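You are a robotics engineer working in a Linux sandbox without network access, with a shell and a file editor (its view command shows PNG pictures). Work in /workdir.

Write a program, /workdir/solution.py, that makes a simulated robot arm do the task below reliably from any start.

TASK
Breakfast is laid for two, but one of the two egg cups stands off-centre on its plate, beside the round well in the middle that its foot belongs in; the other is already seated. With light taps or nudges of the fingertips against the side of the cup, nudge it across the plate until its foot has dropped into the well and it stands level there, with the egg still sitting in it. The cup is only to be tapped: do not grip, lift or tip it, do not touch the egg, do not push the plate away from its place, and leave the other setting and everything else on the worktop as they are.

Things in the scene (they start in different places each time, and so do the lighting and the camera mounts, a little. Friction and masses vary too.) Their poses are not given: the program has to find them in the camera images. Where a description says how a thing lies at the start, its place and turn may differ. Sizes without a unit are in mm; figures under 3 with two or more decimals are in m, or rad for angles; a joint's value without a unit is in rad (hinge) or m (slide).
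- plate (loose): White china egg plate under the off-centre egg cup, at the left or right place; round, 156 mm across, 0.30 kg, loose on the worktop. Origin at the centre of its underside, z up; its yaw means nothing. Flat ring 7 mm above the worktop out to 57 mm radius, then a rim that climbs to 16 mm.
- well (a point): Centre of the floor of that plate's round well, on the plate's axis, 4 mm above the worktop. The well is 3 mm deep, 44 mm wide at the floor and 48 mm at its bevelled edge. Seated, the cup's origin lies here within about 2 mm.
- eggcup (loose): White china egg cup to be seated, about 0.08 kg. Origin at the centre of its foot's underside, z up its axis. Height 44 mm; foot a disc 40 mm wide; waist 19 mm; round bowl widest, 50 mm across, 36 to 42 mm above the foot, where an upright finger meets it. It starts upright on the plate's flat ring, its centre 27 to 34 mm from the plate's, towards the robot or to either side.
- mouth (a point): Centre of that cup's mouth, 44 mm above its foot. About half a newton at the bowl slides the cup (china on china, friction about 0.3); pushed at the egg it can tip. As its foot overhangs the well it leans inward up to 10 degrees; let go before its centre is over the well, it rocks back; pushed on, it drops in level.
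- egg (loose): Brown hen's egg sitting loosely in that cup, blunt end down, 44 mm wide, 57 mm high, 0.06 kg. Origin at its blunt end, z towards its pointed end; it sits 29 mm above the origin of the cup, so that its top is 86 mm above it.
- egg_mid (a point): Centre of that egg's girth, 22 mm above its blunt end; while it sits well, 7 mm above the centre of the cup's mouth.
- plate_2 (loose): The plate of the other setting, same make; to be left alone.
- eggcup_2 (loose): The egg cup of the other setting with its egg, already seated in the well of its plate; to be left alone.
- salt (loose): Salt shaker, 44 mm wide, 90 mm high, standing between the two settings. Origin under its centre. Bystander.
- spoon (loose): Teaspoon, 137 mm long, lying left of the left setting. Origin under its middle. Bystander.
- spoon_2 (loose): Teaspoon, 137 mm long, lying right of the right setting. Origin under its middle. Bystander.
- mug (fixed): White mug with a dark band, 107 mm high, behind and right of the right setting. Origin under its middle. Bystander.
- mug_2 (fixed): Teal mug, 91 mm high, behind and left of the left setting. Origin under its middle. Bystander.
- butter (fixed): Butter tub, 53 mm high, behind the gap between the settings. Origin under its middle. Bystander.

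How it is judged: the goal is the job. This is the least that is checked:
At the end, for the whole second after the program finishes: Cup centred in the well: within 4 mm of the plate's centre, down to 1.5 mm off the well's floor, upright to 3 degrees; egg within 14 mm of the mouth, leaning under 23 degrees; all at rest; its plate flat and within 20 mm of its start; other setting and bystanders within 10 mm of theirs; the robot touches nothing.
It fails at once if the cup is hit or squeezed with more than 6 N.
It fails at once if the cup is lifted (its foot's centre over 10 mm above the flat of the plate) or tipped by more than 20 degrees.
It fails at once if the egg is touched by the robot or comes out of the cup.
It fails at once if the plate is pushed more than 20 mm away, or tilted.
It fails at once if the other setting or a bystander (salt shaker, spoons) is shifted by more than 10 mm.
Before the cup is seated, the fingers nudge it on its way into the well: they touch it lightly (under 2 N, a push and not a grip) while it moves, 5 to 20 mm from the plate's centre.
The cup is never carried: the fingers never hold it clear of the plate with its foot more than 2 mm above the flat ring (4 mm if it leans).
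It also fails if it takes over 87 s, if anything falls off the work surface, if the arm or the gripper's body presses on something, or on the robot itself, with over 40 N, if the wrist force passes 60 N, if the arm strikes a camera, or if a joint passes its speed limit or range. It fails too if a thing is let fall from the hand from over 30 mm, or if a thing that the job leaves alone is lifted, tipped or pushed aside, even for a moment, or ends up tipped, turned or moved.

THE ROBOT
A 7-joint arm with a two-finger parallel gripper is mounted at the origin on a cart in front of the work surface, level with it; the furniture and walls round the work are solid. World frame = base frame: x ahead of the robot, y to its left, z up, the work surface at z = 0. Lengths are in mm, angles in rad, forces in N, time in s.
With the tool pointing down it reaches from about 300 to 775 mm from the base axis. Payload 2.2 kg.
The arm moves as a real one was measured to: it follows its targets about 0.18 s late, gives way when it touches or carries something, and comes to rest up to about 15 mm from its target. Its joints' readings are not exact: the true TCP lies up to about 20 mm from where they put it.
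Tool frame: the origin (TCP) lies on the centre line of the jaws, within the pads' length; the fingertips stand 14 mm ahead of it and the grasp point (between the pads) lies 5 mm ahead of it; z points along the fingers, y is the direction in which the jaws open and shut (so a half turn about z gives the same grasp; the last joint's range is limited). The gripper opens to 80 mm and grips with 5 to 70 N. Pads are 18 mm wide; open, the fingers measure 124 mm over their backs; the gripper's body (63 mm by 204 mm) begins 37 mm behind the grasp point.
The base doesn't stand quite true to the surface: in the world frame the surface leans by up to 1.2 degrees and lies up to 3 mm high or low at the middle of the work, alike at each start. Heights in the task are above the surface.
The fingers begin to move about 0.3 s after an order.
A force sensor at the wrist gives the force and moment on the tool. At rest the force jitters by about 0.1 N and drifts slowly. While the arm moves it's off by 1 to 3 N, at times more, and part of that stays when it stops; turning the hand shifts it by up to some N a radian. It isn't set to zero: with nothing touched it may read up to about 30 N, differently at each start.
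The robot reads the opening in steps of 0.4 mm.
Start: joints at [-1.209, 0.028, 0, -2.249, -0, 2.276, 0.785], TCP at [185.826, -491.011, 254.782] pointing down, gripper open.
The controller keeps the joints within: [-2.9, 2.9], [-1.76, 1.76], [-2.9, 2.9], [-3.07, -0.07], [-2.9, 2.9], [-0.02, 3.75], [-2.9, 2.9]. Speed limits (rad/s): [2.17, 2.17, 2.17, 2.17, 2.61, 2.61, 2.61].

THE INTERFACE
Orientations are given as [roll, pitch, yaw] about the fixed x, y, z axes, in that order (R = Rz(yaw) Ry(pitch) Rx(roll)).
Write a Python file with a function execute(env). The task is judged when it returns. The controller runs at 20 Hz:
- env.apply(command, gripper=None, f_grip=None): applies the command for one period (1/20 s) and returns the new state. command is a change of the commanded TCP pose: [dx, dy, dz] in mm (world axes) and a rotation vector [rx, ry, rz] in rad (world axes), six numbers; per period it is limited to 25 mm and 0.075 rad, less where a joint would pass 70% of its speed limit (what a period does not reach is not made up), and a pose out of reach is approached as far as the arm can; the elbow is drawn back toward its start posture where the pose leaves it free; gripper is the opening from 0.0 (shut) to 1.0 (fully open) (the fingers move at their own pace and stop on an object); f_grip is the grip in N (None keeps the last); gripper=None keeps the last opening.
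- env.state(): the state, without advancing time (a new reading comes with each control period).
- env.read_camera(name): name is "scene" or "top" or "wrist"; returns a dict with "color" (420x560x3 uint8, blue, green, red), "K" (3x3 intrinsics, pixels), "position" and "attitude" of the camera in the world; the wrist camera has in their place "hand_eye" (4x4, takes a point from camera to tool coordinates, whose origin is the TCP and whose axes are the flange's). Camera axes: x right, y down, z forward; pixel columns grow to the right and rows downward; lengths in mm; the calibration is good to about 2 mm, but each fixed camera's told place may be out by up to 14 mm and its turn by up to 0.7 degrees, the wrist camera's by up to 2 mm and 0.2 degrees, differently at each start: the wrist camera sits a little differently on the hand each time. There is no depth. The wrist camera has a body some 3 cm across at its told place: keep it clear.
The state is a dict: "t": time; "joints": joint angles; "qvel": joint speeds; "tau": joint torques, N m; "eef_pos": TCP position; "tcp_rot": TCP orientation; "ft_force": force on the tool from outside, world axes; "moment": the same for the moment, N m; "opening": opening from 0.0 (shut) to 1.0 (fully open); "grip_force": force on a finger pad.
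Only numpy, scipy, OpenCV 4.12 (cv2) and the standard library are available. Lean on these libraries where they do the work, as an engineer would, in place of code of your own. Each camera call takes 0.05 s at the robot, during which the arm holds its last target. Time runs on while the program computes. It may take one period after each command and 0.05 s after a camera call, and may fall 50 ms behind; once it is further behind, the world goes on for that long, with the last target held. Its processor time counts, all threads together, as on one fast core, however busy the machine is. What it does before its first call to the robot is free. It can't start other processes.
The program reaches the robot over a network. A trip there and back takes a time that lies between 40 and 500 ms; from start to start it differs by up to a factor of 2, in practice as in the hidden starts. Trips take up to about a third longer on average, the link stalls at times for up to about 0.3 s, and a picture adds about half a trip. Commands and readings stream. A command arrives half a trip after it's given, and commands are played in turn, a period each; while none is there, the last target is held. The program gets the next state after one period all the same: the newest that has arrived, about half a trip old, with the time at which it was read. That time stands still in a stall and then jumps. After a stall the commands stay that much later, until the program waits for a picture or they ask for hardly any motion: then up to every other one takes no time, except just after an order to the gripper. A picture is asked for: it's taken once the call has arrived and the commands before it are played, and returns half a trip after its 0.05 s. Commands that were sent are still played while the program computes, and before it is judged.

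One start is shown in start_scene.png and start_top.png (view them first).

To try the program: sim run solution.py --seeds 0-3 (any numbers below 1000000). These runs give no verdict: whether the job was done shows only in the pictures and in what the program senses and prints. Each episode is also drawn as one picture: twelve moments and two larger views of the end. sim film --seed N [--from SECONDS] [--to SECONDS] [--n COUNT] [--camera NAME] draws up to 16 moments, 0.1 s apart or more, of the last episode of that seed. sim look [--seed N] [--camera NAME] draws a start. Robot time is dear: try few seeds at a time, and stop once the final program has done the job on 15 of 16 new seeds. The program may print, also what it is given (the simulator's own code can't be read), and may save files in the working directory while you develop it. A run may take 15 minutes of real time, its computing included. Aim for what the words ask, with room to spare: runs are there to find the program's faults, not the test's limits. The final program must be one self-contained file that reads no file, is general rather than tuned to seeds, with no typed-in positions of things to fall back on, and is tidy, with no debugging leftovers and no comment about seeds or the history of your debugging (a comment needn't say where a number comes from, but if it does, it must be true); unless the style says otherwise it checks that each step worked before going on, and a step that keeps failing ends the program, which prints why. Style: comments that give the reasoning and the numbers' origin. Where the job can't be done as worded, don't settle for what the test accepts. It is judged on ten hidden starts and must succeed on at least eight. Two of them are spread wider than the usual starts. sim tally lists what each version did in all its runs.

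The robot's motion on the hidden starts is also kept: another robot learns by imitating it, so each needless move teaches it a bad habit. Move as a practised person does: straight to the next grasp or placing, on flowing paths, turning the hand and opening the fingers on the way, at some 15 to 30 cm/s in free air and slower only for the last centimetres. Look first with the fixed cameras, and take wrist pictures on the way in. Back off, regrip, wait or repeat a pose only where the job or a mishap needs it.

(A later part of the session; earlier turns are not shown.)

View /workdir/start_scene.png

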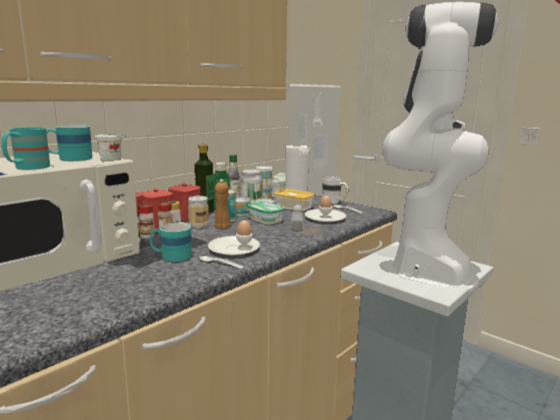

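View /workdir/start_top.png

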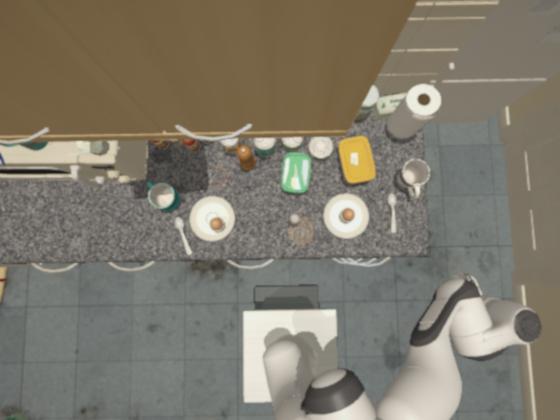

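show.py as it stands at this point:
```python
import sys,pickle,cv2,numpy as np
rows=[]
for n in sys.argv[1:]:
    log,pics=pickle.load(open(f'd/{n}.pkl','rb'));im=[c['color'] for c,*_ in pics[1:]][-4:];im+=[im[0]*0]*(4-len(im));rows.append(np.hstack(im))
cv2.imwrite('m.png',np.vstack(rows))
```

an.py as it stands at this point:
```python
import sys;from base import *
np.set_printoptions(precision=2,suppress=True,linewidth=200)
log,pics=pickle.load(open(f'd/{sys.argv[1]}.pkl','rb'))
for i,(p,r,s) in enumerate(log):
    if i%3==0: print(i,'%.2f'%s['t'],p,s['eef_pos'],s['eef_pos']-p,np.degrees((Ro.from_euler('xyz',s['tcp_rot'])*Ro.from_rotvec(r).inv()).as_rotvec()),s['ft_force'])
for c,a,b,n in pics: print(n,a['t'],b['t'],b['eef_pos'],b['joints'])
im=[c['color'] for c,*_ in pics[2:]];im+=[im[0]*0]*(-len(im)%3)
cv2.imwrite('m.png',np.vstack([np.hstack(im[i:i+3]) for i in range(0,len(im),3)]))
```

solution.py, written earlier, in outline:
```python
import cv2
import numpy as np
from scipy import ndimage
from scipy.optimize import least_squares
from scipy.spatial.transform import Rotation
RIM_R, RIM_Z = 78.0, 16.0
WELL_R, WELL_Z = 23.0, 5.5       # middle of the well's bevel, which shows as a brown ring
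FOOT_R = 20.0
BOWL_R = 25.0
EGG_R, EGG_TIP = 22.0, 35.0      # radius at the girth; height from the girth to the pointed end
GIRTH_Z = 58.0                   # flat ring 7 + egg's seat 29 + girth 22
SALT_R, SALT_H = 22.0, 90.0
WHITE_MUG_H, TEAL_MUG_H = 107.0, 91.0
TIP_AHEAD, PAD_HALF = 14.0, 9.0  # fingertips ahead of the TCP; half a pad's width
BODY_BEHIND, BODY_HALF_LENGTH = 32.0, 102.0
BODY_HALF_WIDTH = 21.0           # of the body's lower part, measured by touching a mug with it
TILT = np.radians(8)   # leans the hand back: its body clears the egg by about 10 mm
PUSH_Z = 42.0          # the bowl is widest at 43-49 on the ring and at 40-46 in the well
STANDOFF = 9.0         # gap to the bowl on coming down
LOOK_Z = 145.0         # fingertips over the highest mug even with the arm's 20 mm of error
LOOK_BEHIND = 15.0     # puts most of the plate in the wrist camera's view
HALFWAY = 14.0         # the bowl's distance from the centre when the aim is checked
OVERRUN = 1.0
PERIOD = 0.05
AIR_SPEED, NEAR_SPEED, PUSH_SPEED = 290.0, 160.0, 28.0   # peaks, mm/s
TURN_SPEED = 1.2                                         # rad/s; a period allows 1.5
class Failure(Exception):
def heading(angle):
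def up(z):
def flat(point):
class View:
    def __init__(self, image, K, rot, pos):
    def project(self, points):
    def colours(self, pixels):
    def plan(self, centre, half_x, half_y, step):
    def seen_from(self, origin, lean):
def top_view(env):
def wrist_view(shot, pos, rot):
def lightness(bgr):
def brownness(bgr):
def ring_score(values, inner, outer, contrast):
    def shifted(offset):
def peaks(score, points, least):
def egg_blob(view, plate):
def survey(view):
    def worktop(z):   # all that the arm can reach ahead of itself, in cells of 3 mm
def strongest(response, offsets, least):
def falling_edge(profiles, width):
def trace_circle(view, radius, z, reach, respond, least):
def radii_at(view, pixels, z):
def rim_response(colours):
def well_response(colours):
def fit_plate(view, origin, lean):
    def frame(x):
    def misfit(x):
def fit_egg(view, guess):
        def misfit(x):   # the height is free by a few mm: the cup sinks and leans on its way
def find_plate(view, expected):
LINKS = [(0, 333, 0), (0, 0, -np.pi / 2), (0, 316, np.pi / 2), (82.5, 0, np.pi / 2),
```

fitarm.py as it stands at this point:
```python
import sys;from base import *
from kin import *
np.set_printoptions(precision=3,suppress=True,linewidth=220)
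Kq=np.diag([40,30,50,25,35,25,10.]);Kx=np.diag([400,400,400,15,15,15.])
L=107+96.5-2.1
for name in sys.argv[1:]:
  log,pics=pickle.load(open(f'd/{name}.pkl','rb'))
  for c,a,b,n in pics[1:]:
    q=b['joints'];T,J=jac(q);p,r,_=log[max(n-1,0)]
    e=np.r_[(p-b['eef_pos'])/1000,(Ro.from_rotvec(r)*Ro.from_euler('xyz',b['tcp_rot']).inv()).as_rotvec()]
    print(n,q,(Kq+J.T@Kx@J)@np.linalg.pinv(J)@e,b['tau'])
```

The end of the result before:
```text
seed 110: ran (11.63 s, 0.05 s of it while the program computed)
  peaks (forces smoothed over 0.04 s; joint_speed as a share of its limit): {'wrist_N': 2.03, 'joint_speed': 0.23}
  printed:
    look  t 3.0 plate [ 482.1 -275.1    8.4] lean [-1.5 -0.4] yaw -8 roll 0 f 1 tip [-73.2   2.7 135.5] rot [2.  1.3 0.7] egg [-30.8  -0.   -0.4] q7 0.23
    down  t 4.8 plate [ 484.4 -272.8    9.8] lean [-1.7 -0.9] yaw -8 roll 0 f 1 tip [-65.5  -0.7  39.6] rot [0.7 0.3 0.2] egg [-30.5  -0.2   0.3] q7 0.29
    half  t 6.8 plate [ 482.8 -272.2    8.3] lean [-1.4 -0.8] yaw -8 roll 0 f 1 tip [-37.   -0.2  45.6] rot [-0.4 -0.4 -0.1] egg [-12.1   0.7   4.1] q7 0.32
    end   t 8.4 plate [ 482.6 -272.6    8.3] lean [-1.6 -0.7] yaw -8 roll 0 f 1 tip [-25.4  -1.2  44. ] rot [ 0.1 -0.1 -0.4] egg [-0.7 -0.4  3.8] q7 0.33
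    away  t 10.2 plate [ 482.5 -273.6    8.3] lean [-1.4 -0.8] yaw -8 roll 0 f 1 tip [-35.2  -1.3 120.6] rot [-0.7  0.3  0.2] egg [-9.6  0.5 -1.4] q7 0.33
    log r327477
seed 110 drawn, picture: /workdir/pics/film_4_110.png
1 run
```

```bash
cd /workdir; python3 show.py r327477; python3 an.py r327477 | sed -n 8,60p | cut -c1-150; python3 show.py r327477
```

View /workdir/m.png

View /workdir/pics/film_4_110.png

```text
21 1.54 [ 347.64 -343.8   185.83] [ 255.9  -447.43  231.45] [ -91.73 -103.63   45.62] [  1.89   3.59 -27.69] [-0.51 -2.47  1.83]
24 1.69 [ 368.89 -310.74  173.67] [ 289.06 -418.89  218.89] [ -79.83 -108.15   45.22] [  1.55   3.83 -27.78] [-5.17  1.24 -0.57]
27 1.84 [ 385.09 -280.63  162.96] [ 317.84 -388.32  206.8 ] [ -67.25 -107.7    43.84] [  1.2    3.85 -26.88] [-2.09 -1.87  1.19]
30 1.99 [ 394.14 -261.03  156.14] [ 342.59 -356.86  194.91] [-51.55 -95.83  38.77] [  0.83   3.54 -23.52] [-3.77 -0.73 -0.76]
33 2.14 [ 396.7  -254.51  153.52] [ 364.9  -324.39  182.11] [-31.8  -69.88  28.58] [  0.53   2.82 -17.42] [-2.21 -1.06 -0.92]
36 2.29 [ 396.41 -254.49  153.81] [ 383.33 -292.16  170.01] [-13.07 -37.67  16.2 ] [  0.36   1.94 -10.35] [-3.41 -0.75 -0.67]
39 2.44 [ 396.24 -254.41  154.79] [ 394.87 -267.1   161.03] [ -1.37 -12.69   6.24] [ 0.22  1.26 -4.96] [-2.7   1.01 -0.91]
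42 3.15 [ 400.78 -257.07  151.67] [ 398.66 -254.21  155.64] [-2.13  2.86  3.97] [-0.1   0.59 -0.54] [-3.03  0.29 -0.63]
45 3.30 [ 406.53 -259.93  140.39] [ 398.75 -254.08  155.64] [-7.79  5.86 15.25] [0.2  0.29 0.4 ] [-2.98  0.18 -0.44]
48 3.45 [ 408.67 -261.    118.84] [ 398.77 -254.04  155.64] [-9.89  6.95 36.8 ] [0.71 0.53 0.89] [-3.09  0.1  -0.59]
51 3.60 [ 410.55 -262.09   95.04] [ 398.62 -254.26  155.26] [-11.93   7.83  60.22] [1.25 0.85 1.02] [-3.44  0.05 -0.11]
54 3.75 [ 412.16 -262.91   73.38] [ 399.51 -254.55  150.66] [-12.65   8.37  77.28] [1.68 0.95 1.12] [-3.49  0.64 -0.14]
57 3.89 [ 412.99 -263.31   61.44] [ 401.16 -255.22  137.4 ] [-11.84   8.1   75.96] [1.69 0.77 0.99] [-3.61 -0.55  0.01]
60 4.05 [ 412.7  -264.     59.22] [ 402.04 -255.87  113.41] [-10.66   8.12  54.19] [1.23 0.65 0.38] [-2.47  0.63 -0.93]
63 4.20 [ 411.94 -264.94   59.42] [ 403.   -256.39   88.88] [-8.95  8.55 29.46] [ 0.9   0.51 -0.72] [-3.27  1.3  -0.99]
66 4.92 [ 412.24 -265.     59.31] [ 408.45 -258.4    60.57] [-3.79  6.6   1.26] [ 0.45  0.06 -0.6 ] [-3.12  0.42 -0.54]
69 5.06 [ 415.42 -264.24   59.97] [ 408.46 -258.46   60.57] [-6.96  5.78  0.6 ] [ 0.19 -0.19  0.41] [-3.08  0.29 -0.48]
72 5.22 [ 419.96 -264.11   60.51] [ 408.46 -258.43   60.56] [-11.5    5.69   0.05] [ 0.34 -0.28  0.82] [-3.15  0.36 -0.49]
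75 5.37 [ 424.09 -264.64   60.96] [ 408.59 -258.48   60.65] [-15.51   6.15  -0.3 ] [ 0.52 -0.3   0.68] [-3.13  0.55 -0.52]
78 5.51 [ 428.23 -265.13   61.41] [ 409.61 -259.22   61.32] [-18.63   5.91  -0.09] [ 0.57 -0.37  0.64] [-3.01  0.54 -0.73]
81 5.67 [ 432.37 -265.62   61.87] [ 412.86 -260.12   62.9 ] [-19.51   5.5    1.04] [ 0.45 -0.48  0.41] [-2.61  0.32 -0.47]
84 5.82 [ 436.49 -266.11   62.32] [ 417.33 -259.7    64.19] [-19.16   6.41   1.87] [ 0.43 -0.52  0.41] [-3.11 -0.23 -0.65]
87 5.97 [ 439.04 -266.41   62.6 ] [ 421.19 -259.74   64.79] [-17.85   6.67   2.19] [ 0.42 -0.51  0.38] [-4.07  0.4  -1.1 ]
90 6.11 [ 438.88 -267.02   62.63] [ 424.67 -260.27   65.19] [-14.21   6.75   2.56] [ 0.26 -0.45 -0.08] [-3.79  0.64 -0.48]
93 6.27 [ 438.25 -267.97   62.65] [ 429.11 -260.79   65.64] [-9.14  7.18  2.99] [ 0.17 -0.49 -0.99] [-3.62  0.7  -0.81]
96 6.98 [ 439.   -268.08   62.4 ] [ 434.85 -261.46   65.5 ] [-4.15  6.62  3.1 ] [-0.   -0.55 -0.72] [-3.1   0.55 -0.37]
99 7.13 [ 442.78 -267.55   61.63] [ 434.83 -261.45   65.49] [-7.95  6.1   3.86] [-0.26 -0.57  0.31] [-3.17  0.61 -0.4 ]
102 7.28 [ 447.17 -267.3    60.67] [ 434.87 -261.45   65.52] [-12.3    5.85   4.85] [-0.51 -0.62  1.14] [-3.08  0.42 -0.35]
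105 7.43 [ 450.86 -267.78   59.74] [ 435.   -261.57   65.47] [-15.85   6.21   5.73] [-0.63 -0.69  1.1 ] [-3.27  0.6  -0.48]
108 7.58 [ 452.11 -268.39   59.35] [ 436.22 -262.23   65.29] [-15.89   6.16   5.95] [-0.56 -0.69  0.6 ] [-3.8   0.65  0.7 ]
111 7.73 [ 451.51 -269.39   59.34] [ 438.78 -262.98   65.1 ] [-12.73   6.4    5.76] [-0.26 -0.65 -0.8 ] [-3.88  0.37 -0.  ]
114 8.45 [ 449.3  -268.45   60.79] [ 446.19 -264.38   64.24] [-3.11  4.07  3.44] [ 0.11 -0.46 -1.12] [-4.05  0.35  1.15]
117 8.60 [ 438.76 -264.31   67.37] [ 446.21 -264.36   64.26] [ 7.45 -0.04 -3.12] [ 0.39  0.15 -1.1 ] [-3.97  0.31  1.09]
120 8.74 [ 427.43 -260.85   80.84] [ 446.19 -264.35   64.24] [ 18.76  -3.5  -16.6 ] [ 0.18  0.08 -1.16] [-4.07  0.33  1.07]
123 8.90 [ 423.23 -259.3   102.19] [ 446.21 -264.34   64.24] [ 22.98  -5.04 -37.95] [ 0.41 -0.19 -1.1 ] [-4.05  0.22  1.08]
126 9.05 [ 424.25 -257.24  123.93] [ 445.72 -264.09   64.12] [ 21.47  -6.85 -59.81] [ 0.71 -0.35 -0.37] [-2.87 -0.4  -0.56]
129 9.20 [ 428.91 -258.52  138.51] [ 440.36 -262.85   66.59] [ 11.44  -4.33 -71.93] [ 0.61 -0.35 -0.08] [-3.4   0.96 -1.82]
132 9.35 [ 433.83 -261.09  143.02] [ 435.54 -263.06   80.71] [  1.7   -1.97 -62.31] [ 0.16 -0.67 -0.1 ] [-4.07 -1.01 -0.87]
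135 9.50 [ 433.63 -261.87  143.07] [ 434.72 -263.27  104.52] [  1.09  -1.4  -38.54] [-0.38 -0.53 -0.58] [-2.17  0.07 -0.59]
0 0.0 0.3917 [ 185.91 -491.29  255.62] [-1.21  0.03  0.   -2.25 -0.    2.28  0.79]
40 2.4417 3.0 [ 398.67 -254.2   155.64] [-0.82  0.06  0.25 -2.56  0.12  2.73  0.23]
65 4.25 4.8167 [ 408.38 -258.4    60.52] [-0.71  0.36  0.13 -2.52  0.05  3.02  0.29]
94 6.2667 6.8333 [ 434.82 -261.45   65.48] [-0.64  0.38  0.09 -2.46  0.04  3.    0.32]
114 7.8333 8.4 [ 446.21 -264.35   64.25] [-0.63  0.4   0.09 -2.42  0.04  2.97  0.33]
138 9.6 10.1667 [ 435.26 -262.48  140.59] [-0.64  0.17  0.09 -2.48  0.04  2.8   0.33]
```

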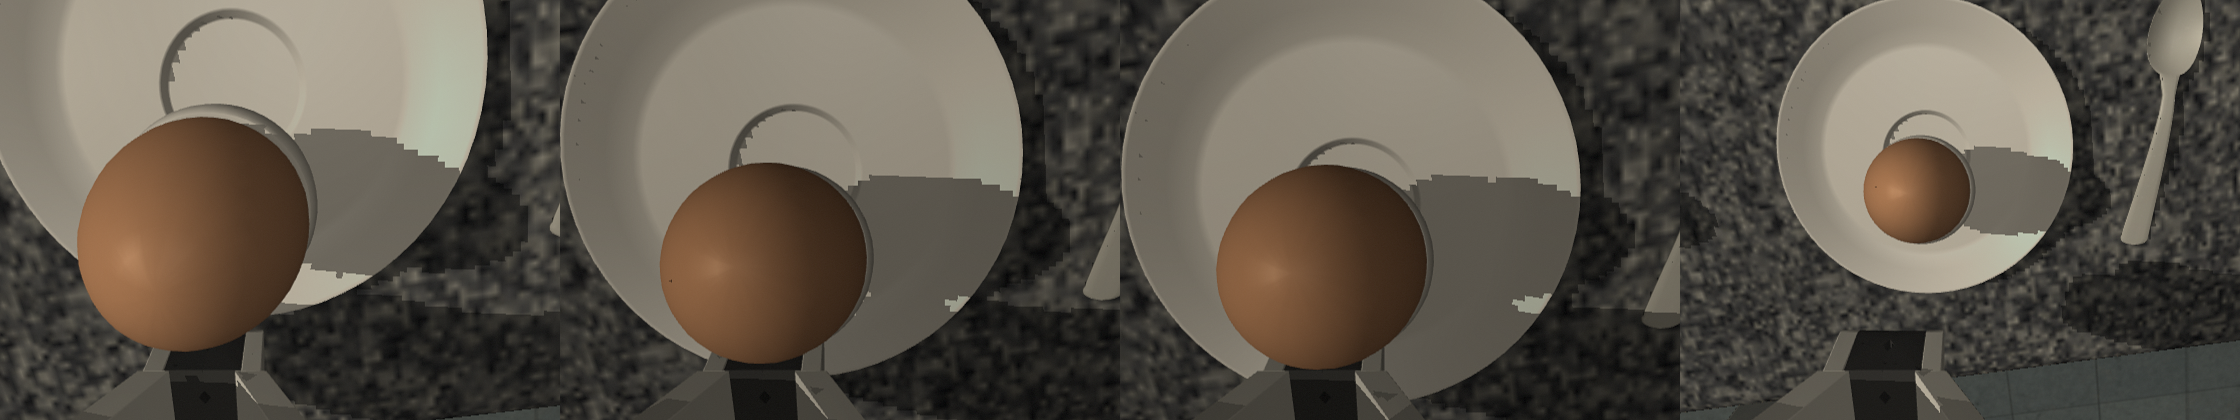

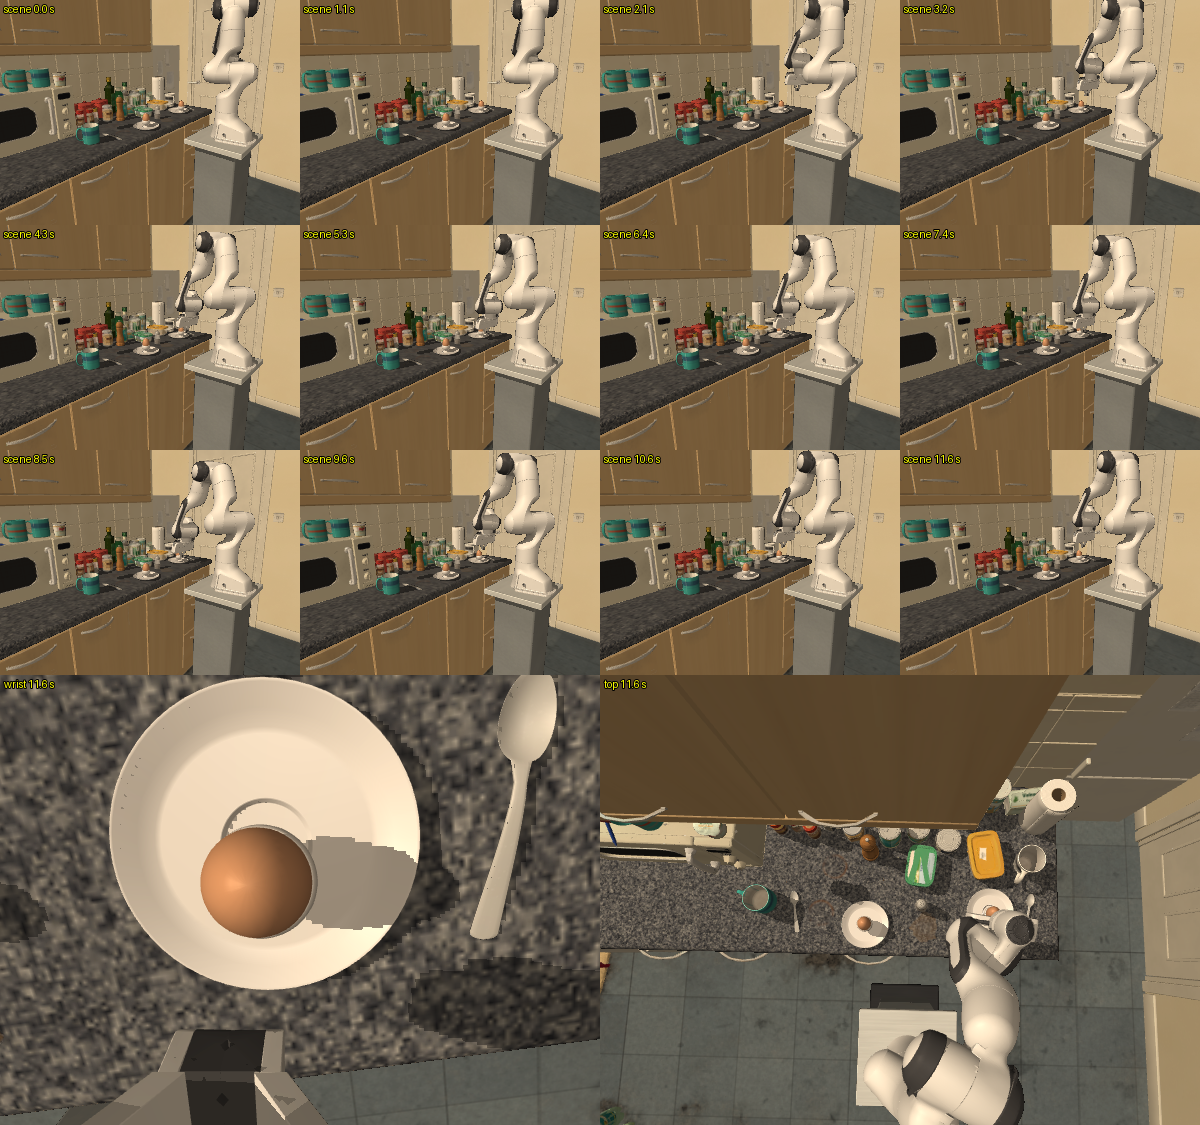

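```bash
cd /workdir; cat > zoom.py <<'E'
import sys,pickle,cv2,numpy as np
from solution import *
log,pics=pickle.load(open(f'd/{sys.argv[1]}.pkl','rb'));ims=[]
class E:
    def __init__(s,c): s.c=c
    def read_camera(s,n): return s.c
o,cup,things=survey(top_view(E(pics[0][0])));l=Rotation.identity()
for k,(c,a,b,n) in enumerate(pics[1:]):
    v=wrist_view(c,*Arm.pose_of(b))
    if k==0: o=find_plate(v,o)
    o,l=fit_plate(v,o,l);v=v.seen_from(o,l)
    e=egg_blob(v,np.zeros(3));e=fit_egg(v,e) if e is not None else None
    S=2;im=cv2.resize(cv2.convertScaleAbs(c['color'],alpha=235/np.percentile(c['color'],97)),None,fx=S,fy=S,interpolation=cv2.INTER_CUBIC)
    sp=heading(np.linspace(0,6.283,40))
    def dots(P,col):
        for p in P: cv2.circle(im,tuple(int(x) for x in np.clip(p*S+(S-1)/2,-999,9999)),1,col,-1)
    dots(v.project(sp*78+up(16)),(0,0,255));dots(v.project(sp*24+up(7)),(0,0,255));dots(v.project(sp*20+up(4)),(255,0,0))
    if e is not None: dots(v.project(sp*22+up(58)+e),(0,255,0))
    R=l.inv()*Arm.pose_of(b)[1];p=l.inv().apply(b['eef_pos']-o)
    dots(v.project(p+R.apply([(9,y,14) for y in range(-10,11,2)])),(0,255,255))
    ims.append(im[:,100:800])
ims=ims[-6:];ims+=[ims[0]*0]*(-len(ims)%3)
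cv2.imwrite('m.png',np.vstack([np.hstack(ims[i:i+3]) for i in range(0,len(ims),3)]))
E
python3 zoom.py r327477; sim film --seed 110 --from 5.3 --to 9.8 --n 16 --camera wrist
```

View /workdir/m.png

```text
picture: /workdir/pics/part_0_110.png
```

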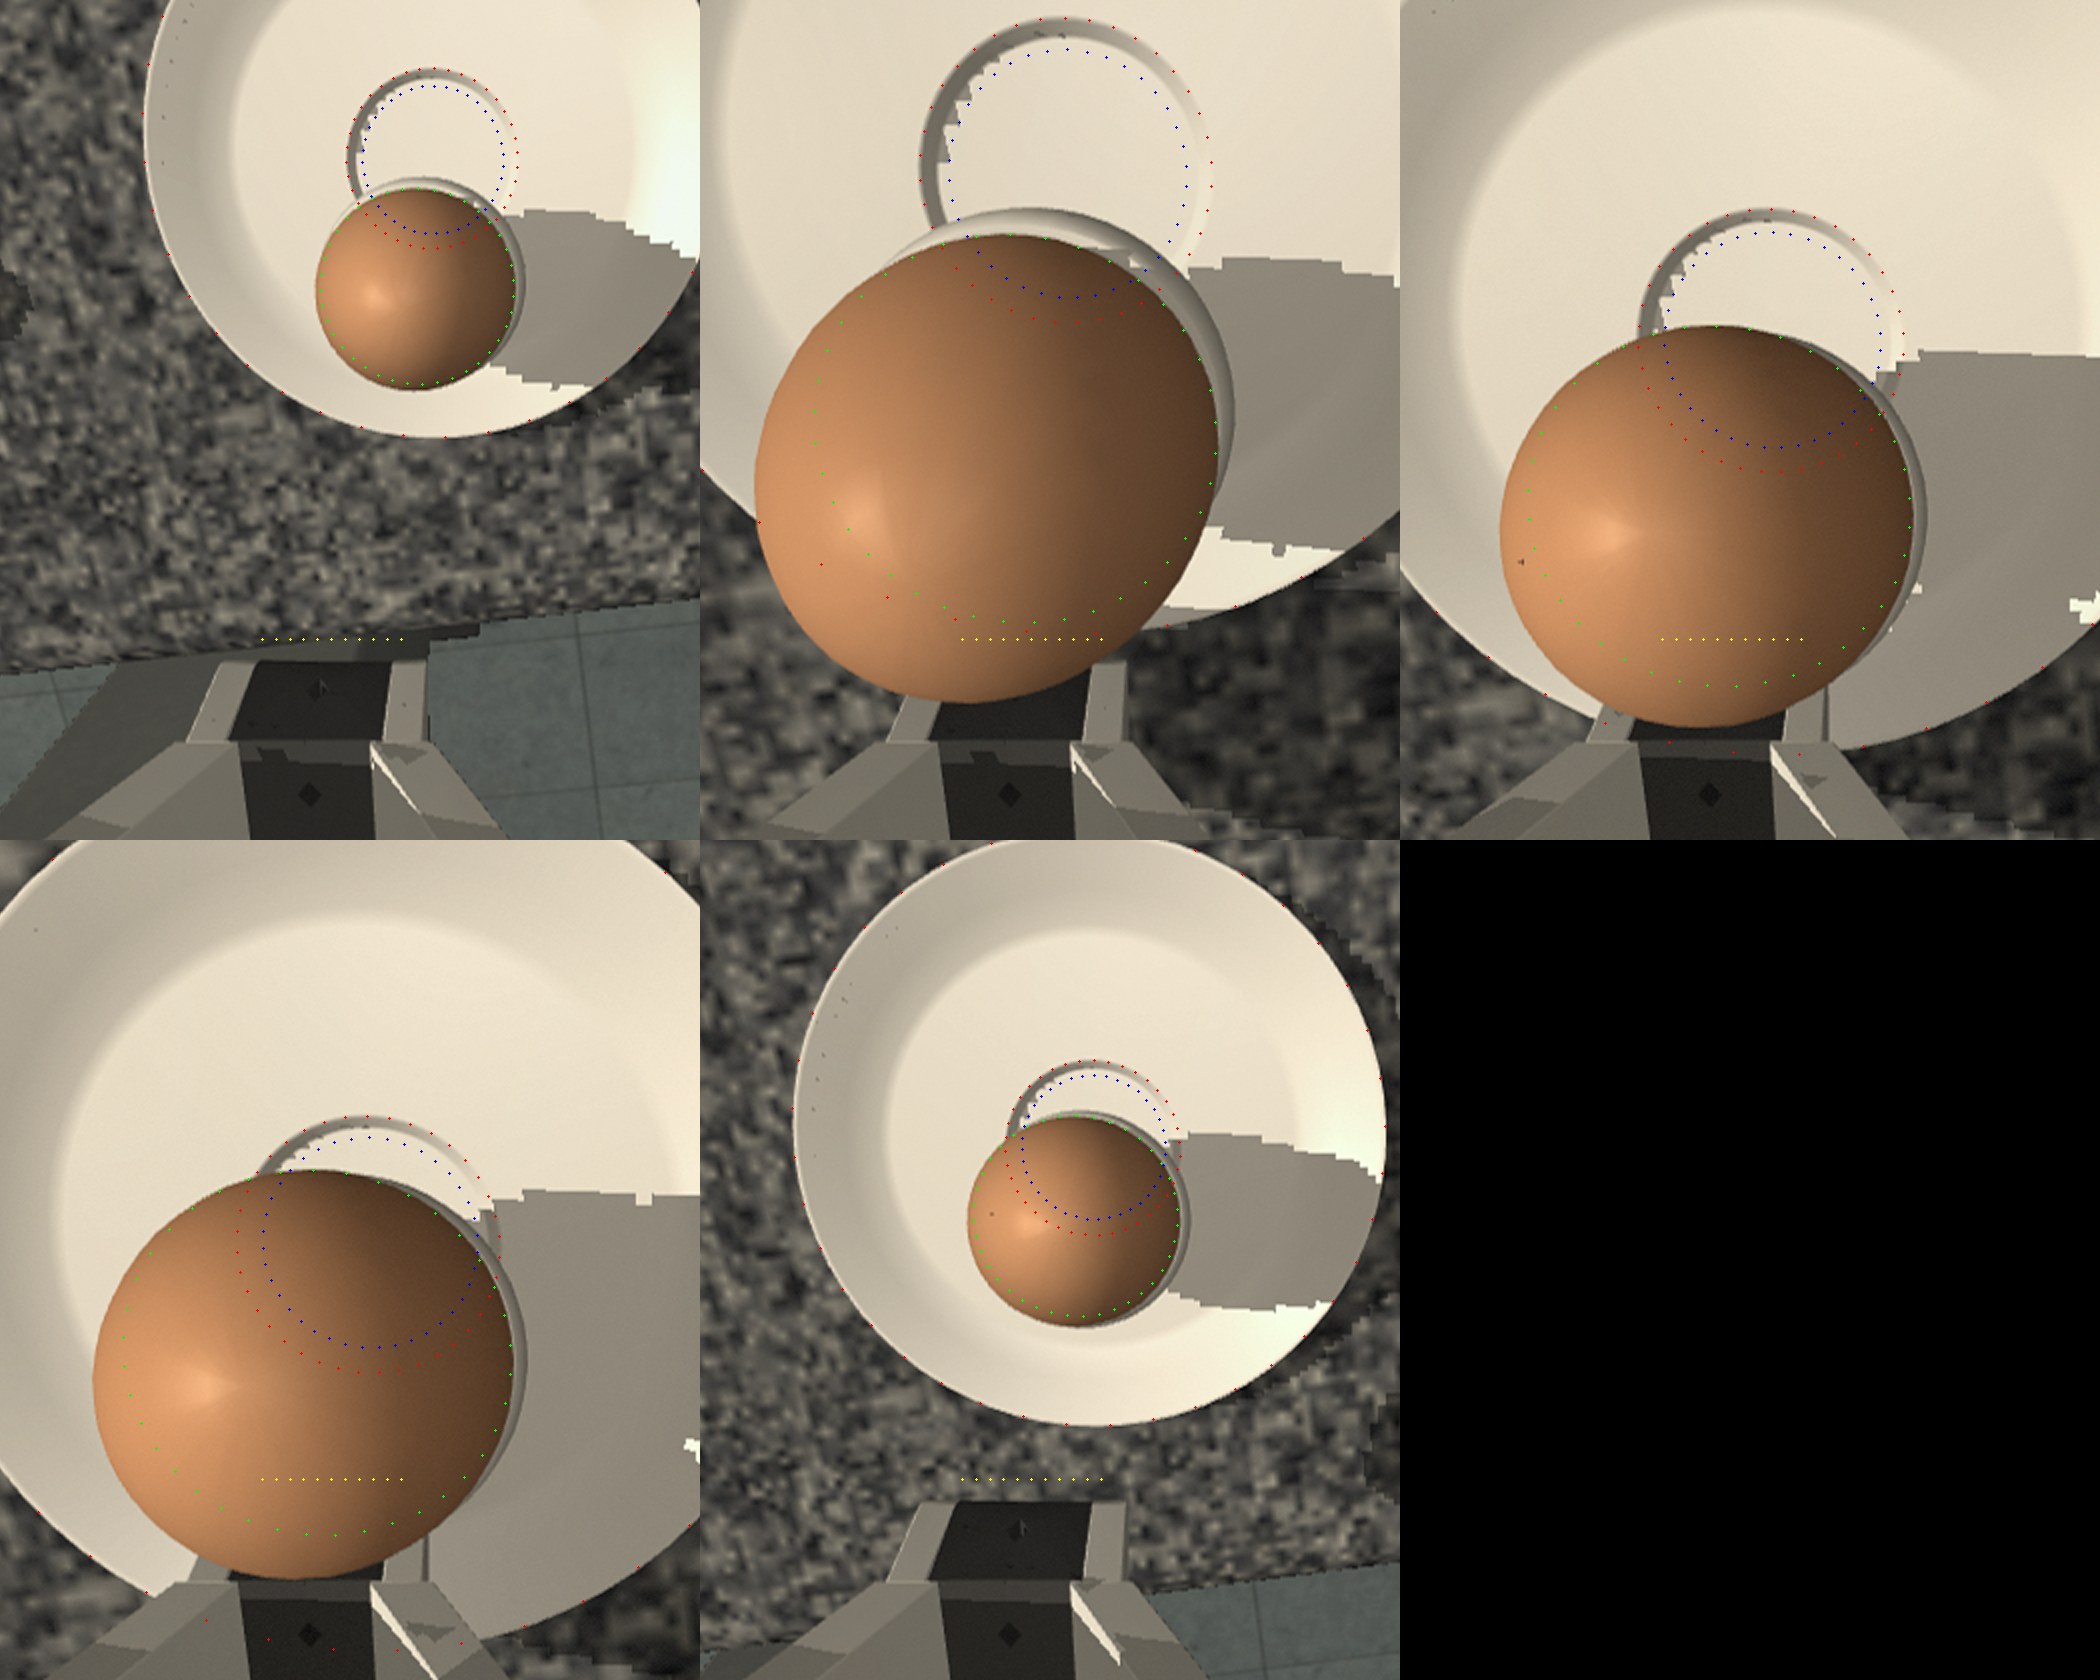

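View /workdir/pics/part_0_110.png

```bash
cd /workdir; sim film --seed 110 --from 5.3 --to 9.8 --n 4 --camera scene; python3 -c "
import cv2,glob
for f in glob.glob('pics/part*'): print(f,cv2.imread(f).shape)"
```

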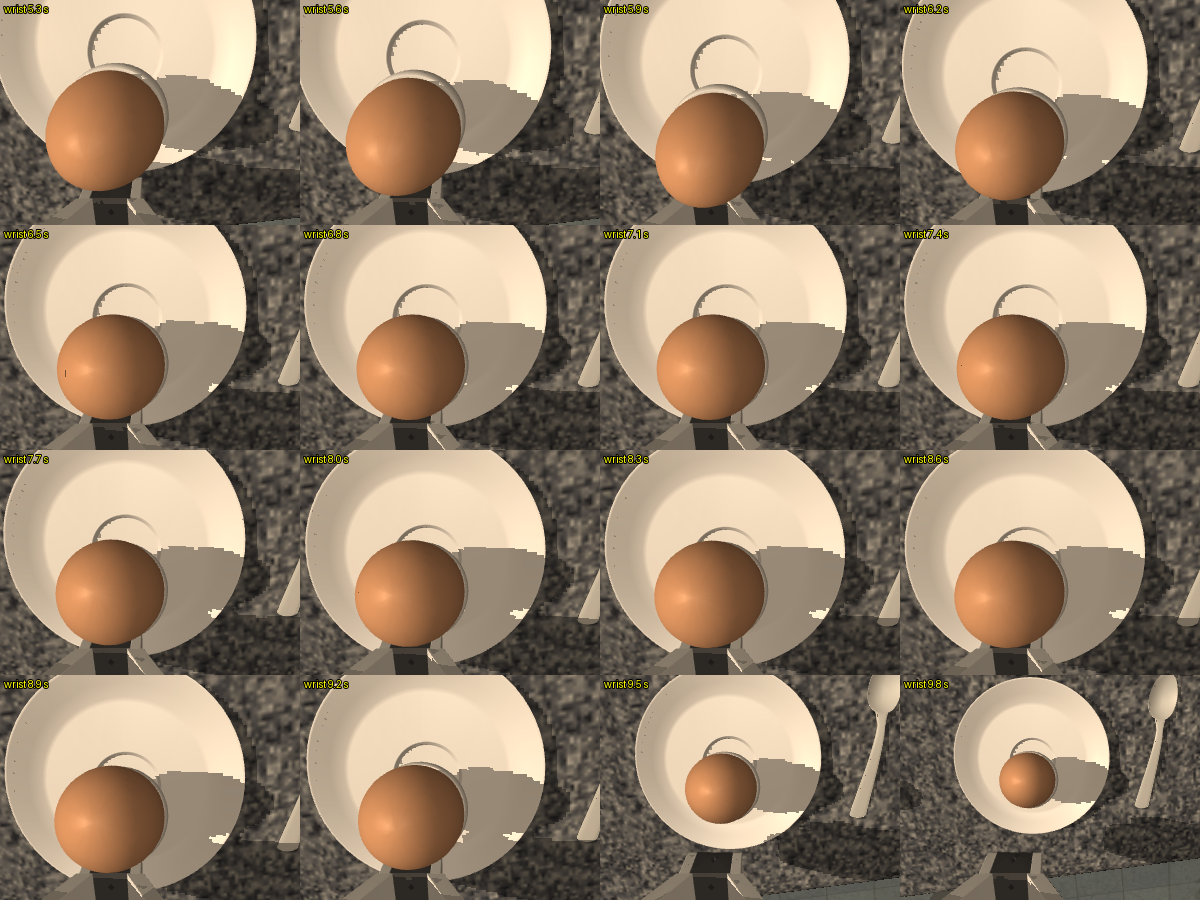

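```text
picture: /workdir/pics/part_1_110.png
pics/part_1_110.png (900, 1200, 3)
pics/part_0_110.png (900, 1200, 3)
```

```bash
cd /workdir; cat > lean.py <<'E'
import sys,pickle,cv2,numpy as np
from solution import *
np.set_printoptions(precision=1,suppress=True)
class E:
    def __init__(s,c): s.c=c
    def read_camera(s,n): return s.c
def egg_full(v,c0,ax,shape=None):
    ph=np.linspace(-.6,np.pi/2,40);sp=heading(np.linspace(0,2*np.pi,90,endpoint=False));N=sp[:,:2]
    def model(x):
        h=np.where(ph>0,35,22)*np.sin(ph);r=22*np.cos(ph)*(1-x[5]*np.maximum(h,0)/35*np.maximum(h,0)/35)
        P=(r[:,None,None]*sp+h[:,None,None]*up(1)).reshape(-1,3)
        return Rotation.from_rotvec([x[3],x[4],0]).apply(P)+x[:3]+up(58)
    x=np.r_[c0,0,0,0.]
    for reach in(25,10,6):
        P=model(x);px=v.project(P);k=(px@N.T).argmax(0);off=np.arange(-reach,reach+.01,.5)
        f,at=strongest(falling_edge(brownness(v.colours(px[k][:,None]+N[:,None]*off[:,None])),5),off,.06)
        f&=P[k,2]>50
        h=((px[k]+N*at[:,None])*N).sum(1)[f]
        r=least_squares(lambda x:np.r_[(v.project(model(x))@N[f].T).max(0)-h,x[3:5]*1,x[2]*.1,x[5]*(1e3 if shape is None else 1)],x,loss='soft_l1',x_scale=[1,1,1,.02,.02,.02]);x=r.x
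    a=Rotation.from_rotvec([x[3],x[4],0]).apply([0,0,1])
    return ax.apply(x[:3]),np.degrees(ax.apply(a)[:2]),x[5],f.sum(),np.median(abs(r.fun))
for name in sys.argv[1:]:
  log,pics=pickle.load(open(f'd/{name}.pkl','rb'))
  o,cup,things=survey(top_view(E(pics[0][0])));l=Rotation.identity();ax=Rotation.from_euler('z',-towards_centre(cup))
  for k,(c,a,b,n) in enumerate(pics[1:]):
    v=wrist_view(c,*Arm.pose_of(b))
    if k==0: o=find_plate(v,o)
    o,l=fit_plate(v,o,l);v=v.seen_from(o,l)
    e=egg_blob(v,np.zeros(3));e=fit_egg(v,e) if e is not None else None
    if e is None: continue
    print(k,ax.apply(e),egg_full(v,e,ax),egg_full(v,e,ax,1))
E
python3 lean.py r327477 | sed 's/array//g;s/np.float64//g;s/np.int64//g'
```

```text
0 [-30.8   0.4  -0.4] (([-30.8,   0.2,  -0.8]), ([0.3, 2.2]), (6.477778469132166e-07), (90), (0.08217468086741854)) (([-30.8,   0.3,  -0.4]), ([-0.3,  2.9]), (0.07678044134089612), (90), (0.08213140044910006))
1 [-30.6   0.1   0.3] (([-30.5,   0.1,   0.4]), ([-0.4,  0.6]), (8.989127091869382e-06), (70), (0.12561656287032008)) (([-30.5,   0.1,   0.6]), ([-0.4,  0.8]), (0.031033250148542323), (69), (0.12387965765519482))
2 [-12.1   0.8   4.1] (([-13.6,   3.3,   1.5]), ([ 20.5, -20.8]), (-1.4604971058228108e-06), (65), (0.1300734940788857)) (([-14.2,   4. ,  -0.1]), ([ 20.2, -20.7]), (-0.1429679526688767), (65), (0.12869370894918575))
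3 [-0.7 -0.4  3.9] (([-1.8, -0.8,  0.6]), ([18.1,  0.2]), (9.67648858264708e-07), (64), (0.10275555122822766)) (([-1.7, -0.7,  1.2]), ([18.3,  0.6]), (0.06611290420368066), (64), (0.11890201933077546))
4 [-9.6  0.6 -1.3] (([-10. ,   0.3,  -0.9]), ([10.5,  1.7]), (-7.134372100091511e-07), (90), (0.06146990461910207)) (([-9.9,  0.3, -0.2]), ([10.3,  3.3]), (0.13363074201917988), (90), (0.06034144902632477))
```

```bash
cd /workdir; cat > tipc.py <<'E'
import sys,pickle,cv2,glob,numpy as np
from solution import *
np.set_printoptions(precision=2,suppress=True)
shots=[pickle.load(open('d/p_353712.pkl','rb'))['wrist2']]
for n in ['a129','mug']+[f[2:-4] for f in sorted(glob.glob('d/r*.pkl'))]:
    pics=pickle.load(open(f'd/{n}.pkl','rb'))[1];shots.append([c for c,*_ in pics if 'hand_eye' in c][1 if n=='a129' else 0])
ims=[]
for c in shots[:12]:
    H=c['hand_eye'];v=View(c['color'].astype('f4'),c['K'],Rotation.from_matrix(H[:3,:3]),H[:3,3])
    print(H[:3,3],np.degrees(v.rot.as_euler('ZYX')),c['K'][[0,0,1],[0,2,2]],v.project(np.array([9,0,14.])))
    # face-on view of the plane x=9
    z,y=np.meshgrid(np.arange(25,-12,-.1),np.arange(-25,25,.1),indexing='ij')
    im=np.clip(np.nan_to_num(v.colours(v.project(np.dstack([9+0*y,y,z]))))*1.8,0,255).astype('u1')
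    im[110,::5]=(0,255,255);im[::5,250]=(0,255,255);im[250,::5]=(0,255,255);ims.append(im)
ims+=[ims[0]*0]*(-len(ims)%4)
cv2.imwrite('m.png',np.vstack([np.hstack(ims[i:i+4]) for i in range(0,len(ims),4)]))
E
python3 tipc.py; OMP_NUM_THREADS=1 python3 fit.py a129:9999 mug:226 r327477:999
```

View /workdir/m.png

```text
[ 79.77  17.99 -77.87] [ 89.98  -0.   -21.28] [387.59 278.4  206.03] [215.67 319.59]
[ 79.77  17.99 -77.87] [ 89.98  -0.   -21.28] [387.59 278.4  206.03] [215.68 319.59]
[ 79.77  17.99 -77.87] [ 89.98  -0.   -21.28] [387.59 278.4  206.03] [215.68 319.59]
[ 79.77  17.99 -77.87] [ 89.98  -0.   -21.28] [387.59 278.4  206.03] [215.67 319.59]
K [ 65.026  44.239  76.82   24.032  14.357  70.51   10.786 543.195   9.466] f [1.356 1.361 1.696 1.584 0.196 0.98  0.435] ds [1.128 0.303] b [-1.772  0.906  1.836 -0.263 -0.309 -0.032  0.258] dl [0.452 0.335 0.467]
[0.686 0.885 1.176 0.177 0.504 0.256 1.097 0.184 1.146 0.096 0.312 0.119 0.282] 
 [0.201 0.396 0.312 0.369 0.242 0.208 0.773 0.047 0.771 0.025 0.286 0.066 0.214]
[1.116 1.137 1.054 0.249 0.251 1.113 0.35  0.168 0.431 0.111 0.334 0.085 0.227] 
 [0.473 0.182 0.577 0.282 0.578 0.273 0.846 0.075 0.877 0.049 0.551 0.1   0.305]
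[1.018 1.339 1.685 0.329 0.347 0.545 0.674 0.261 0.659 0.142 1.041 0.224 0.839] 
 [0.403 0.865 1.012 0.43  0.368 0.287 0.165 0.189 0.17  0.124 0.625 0.08  0.639]
```

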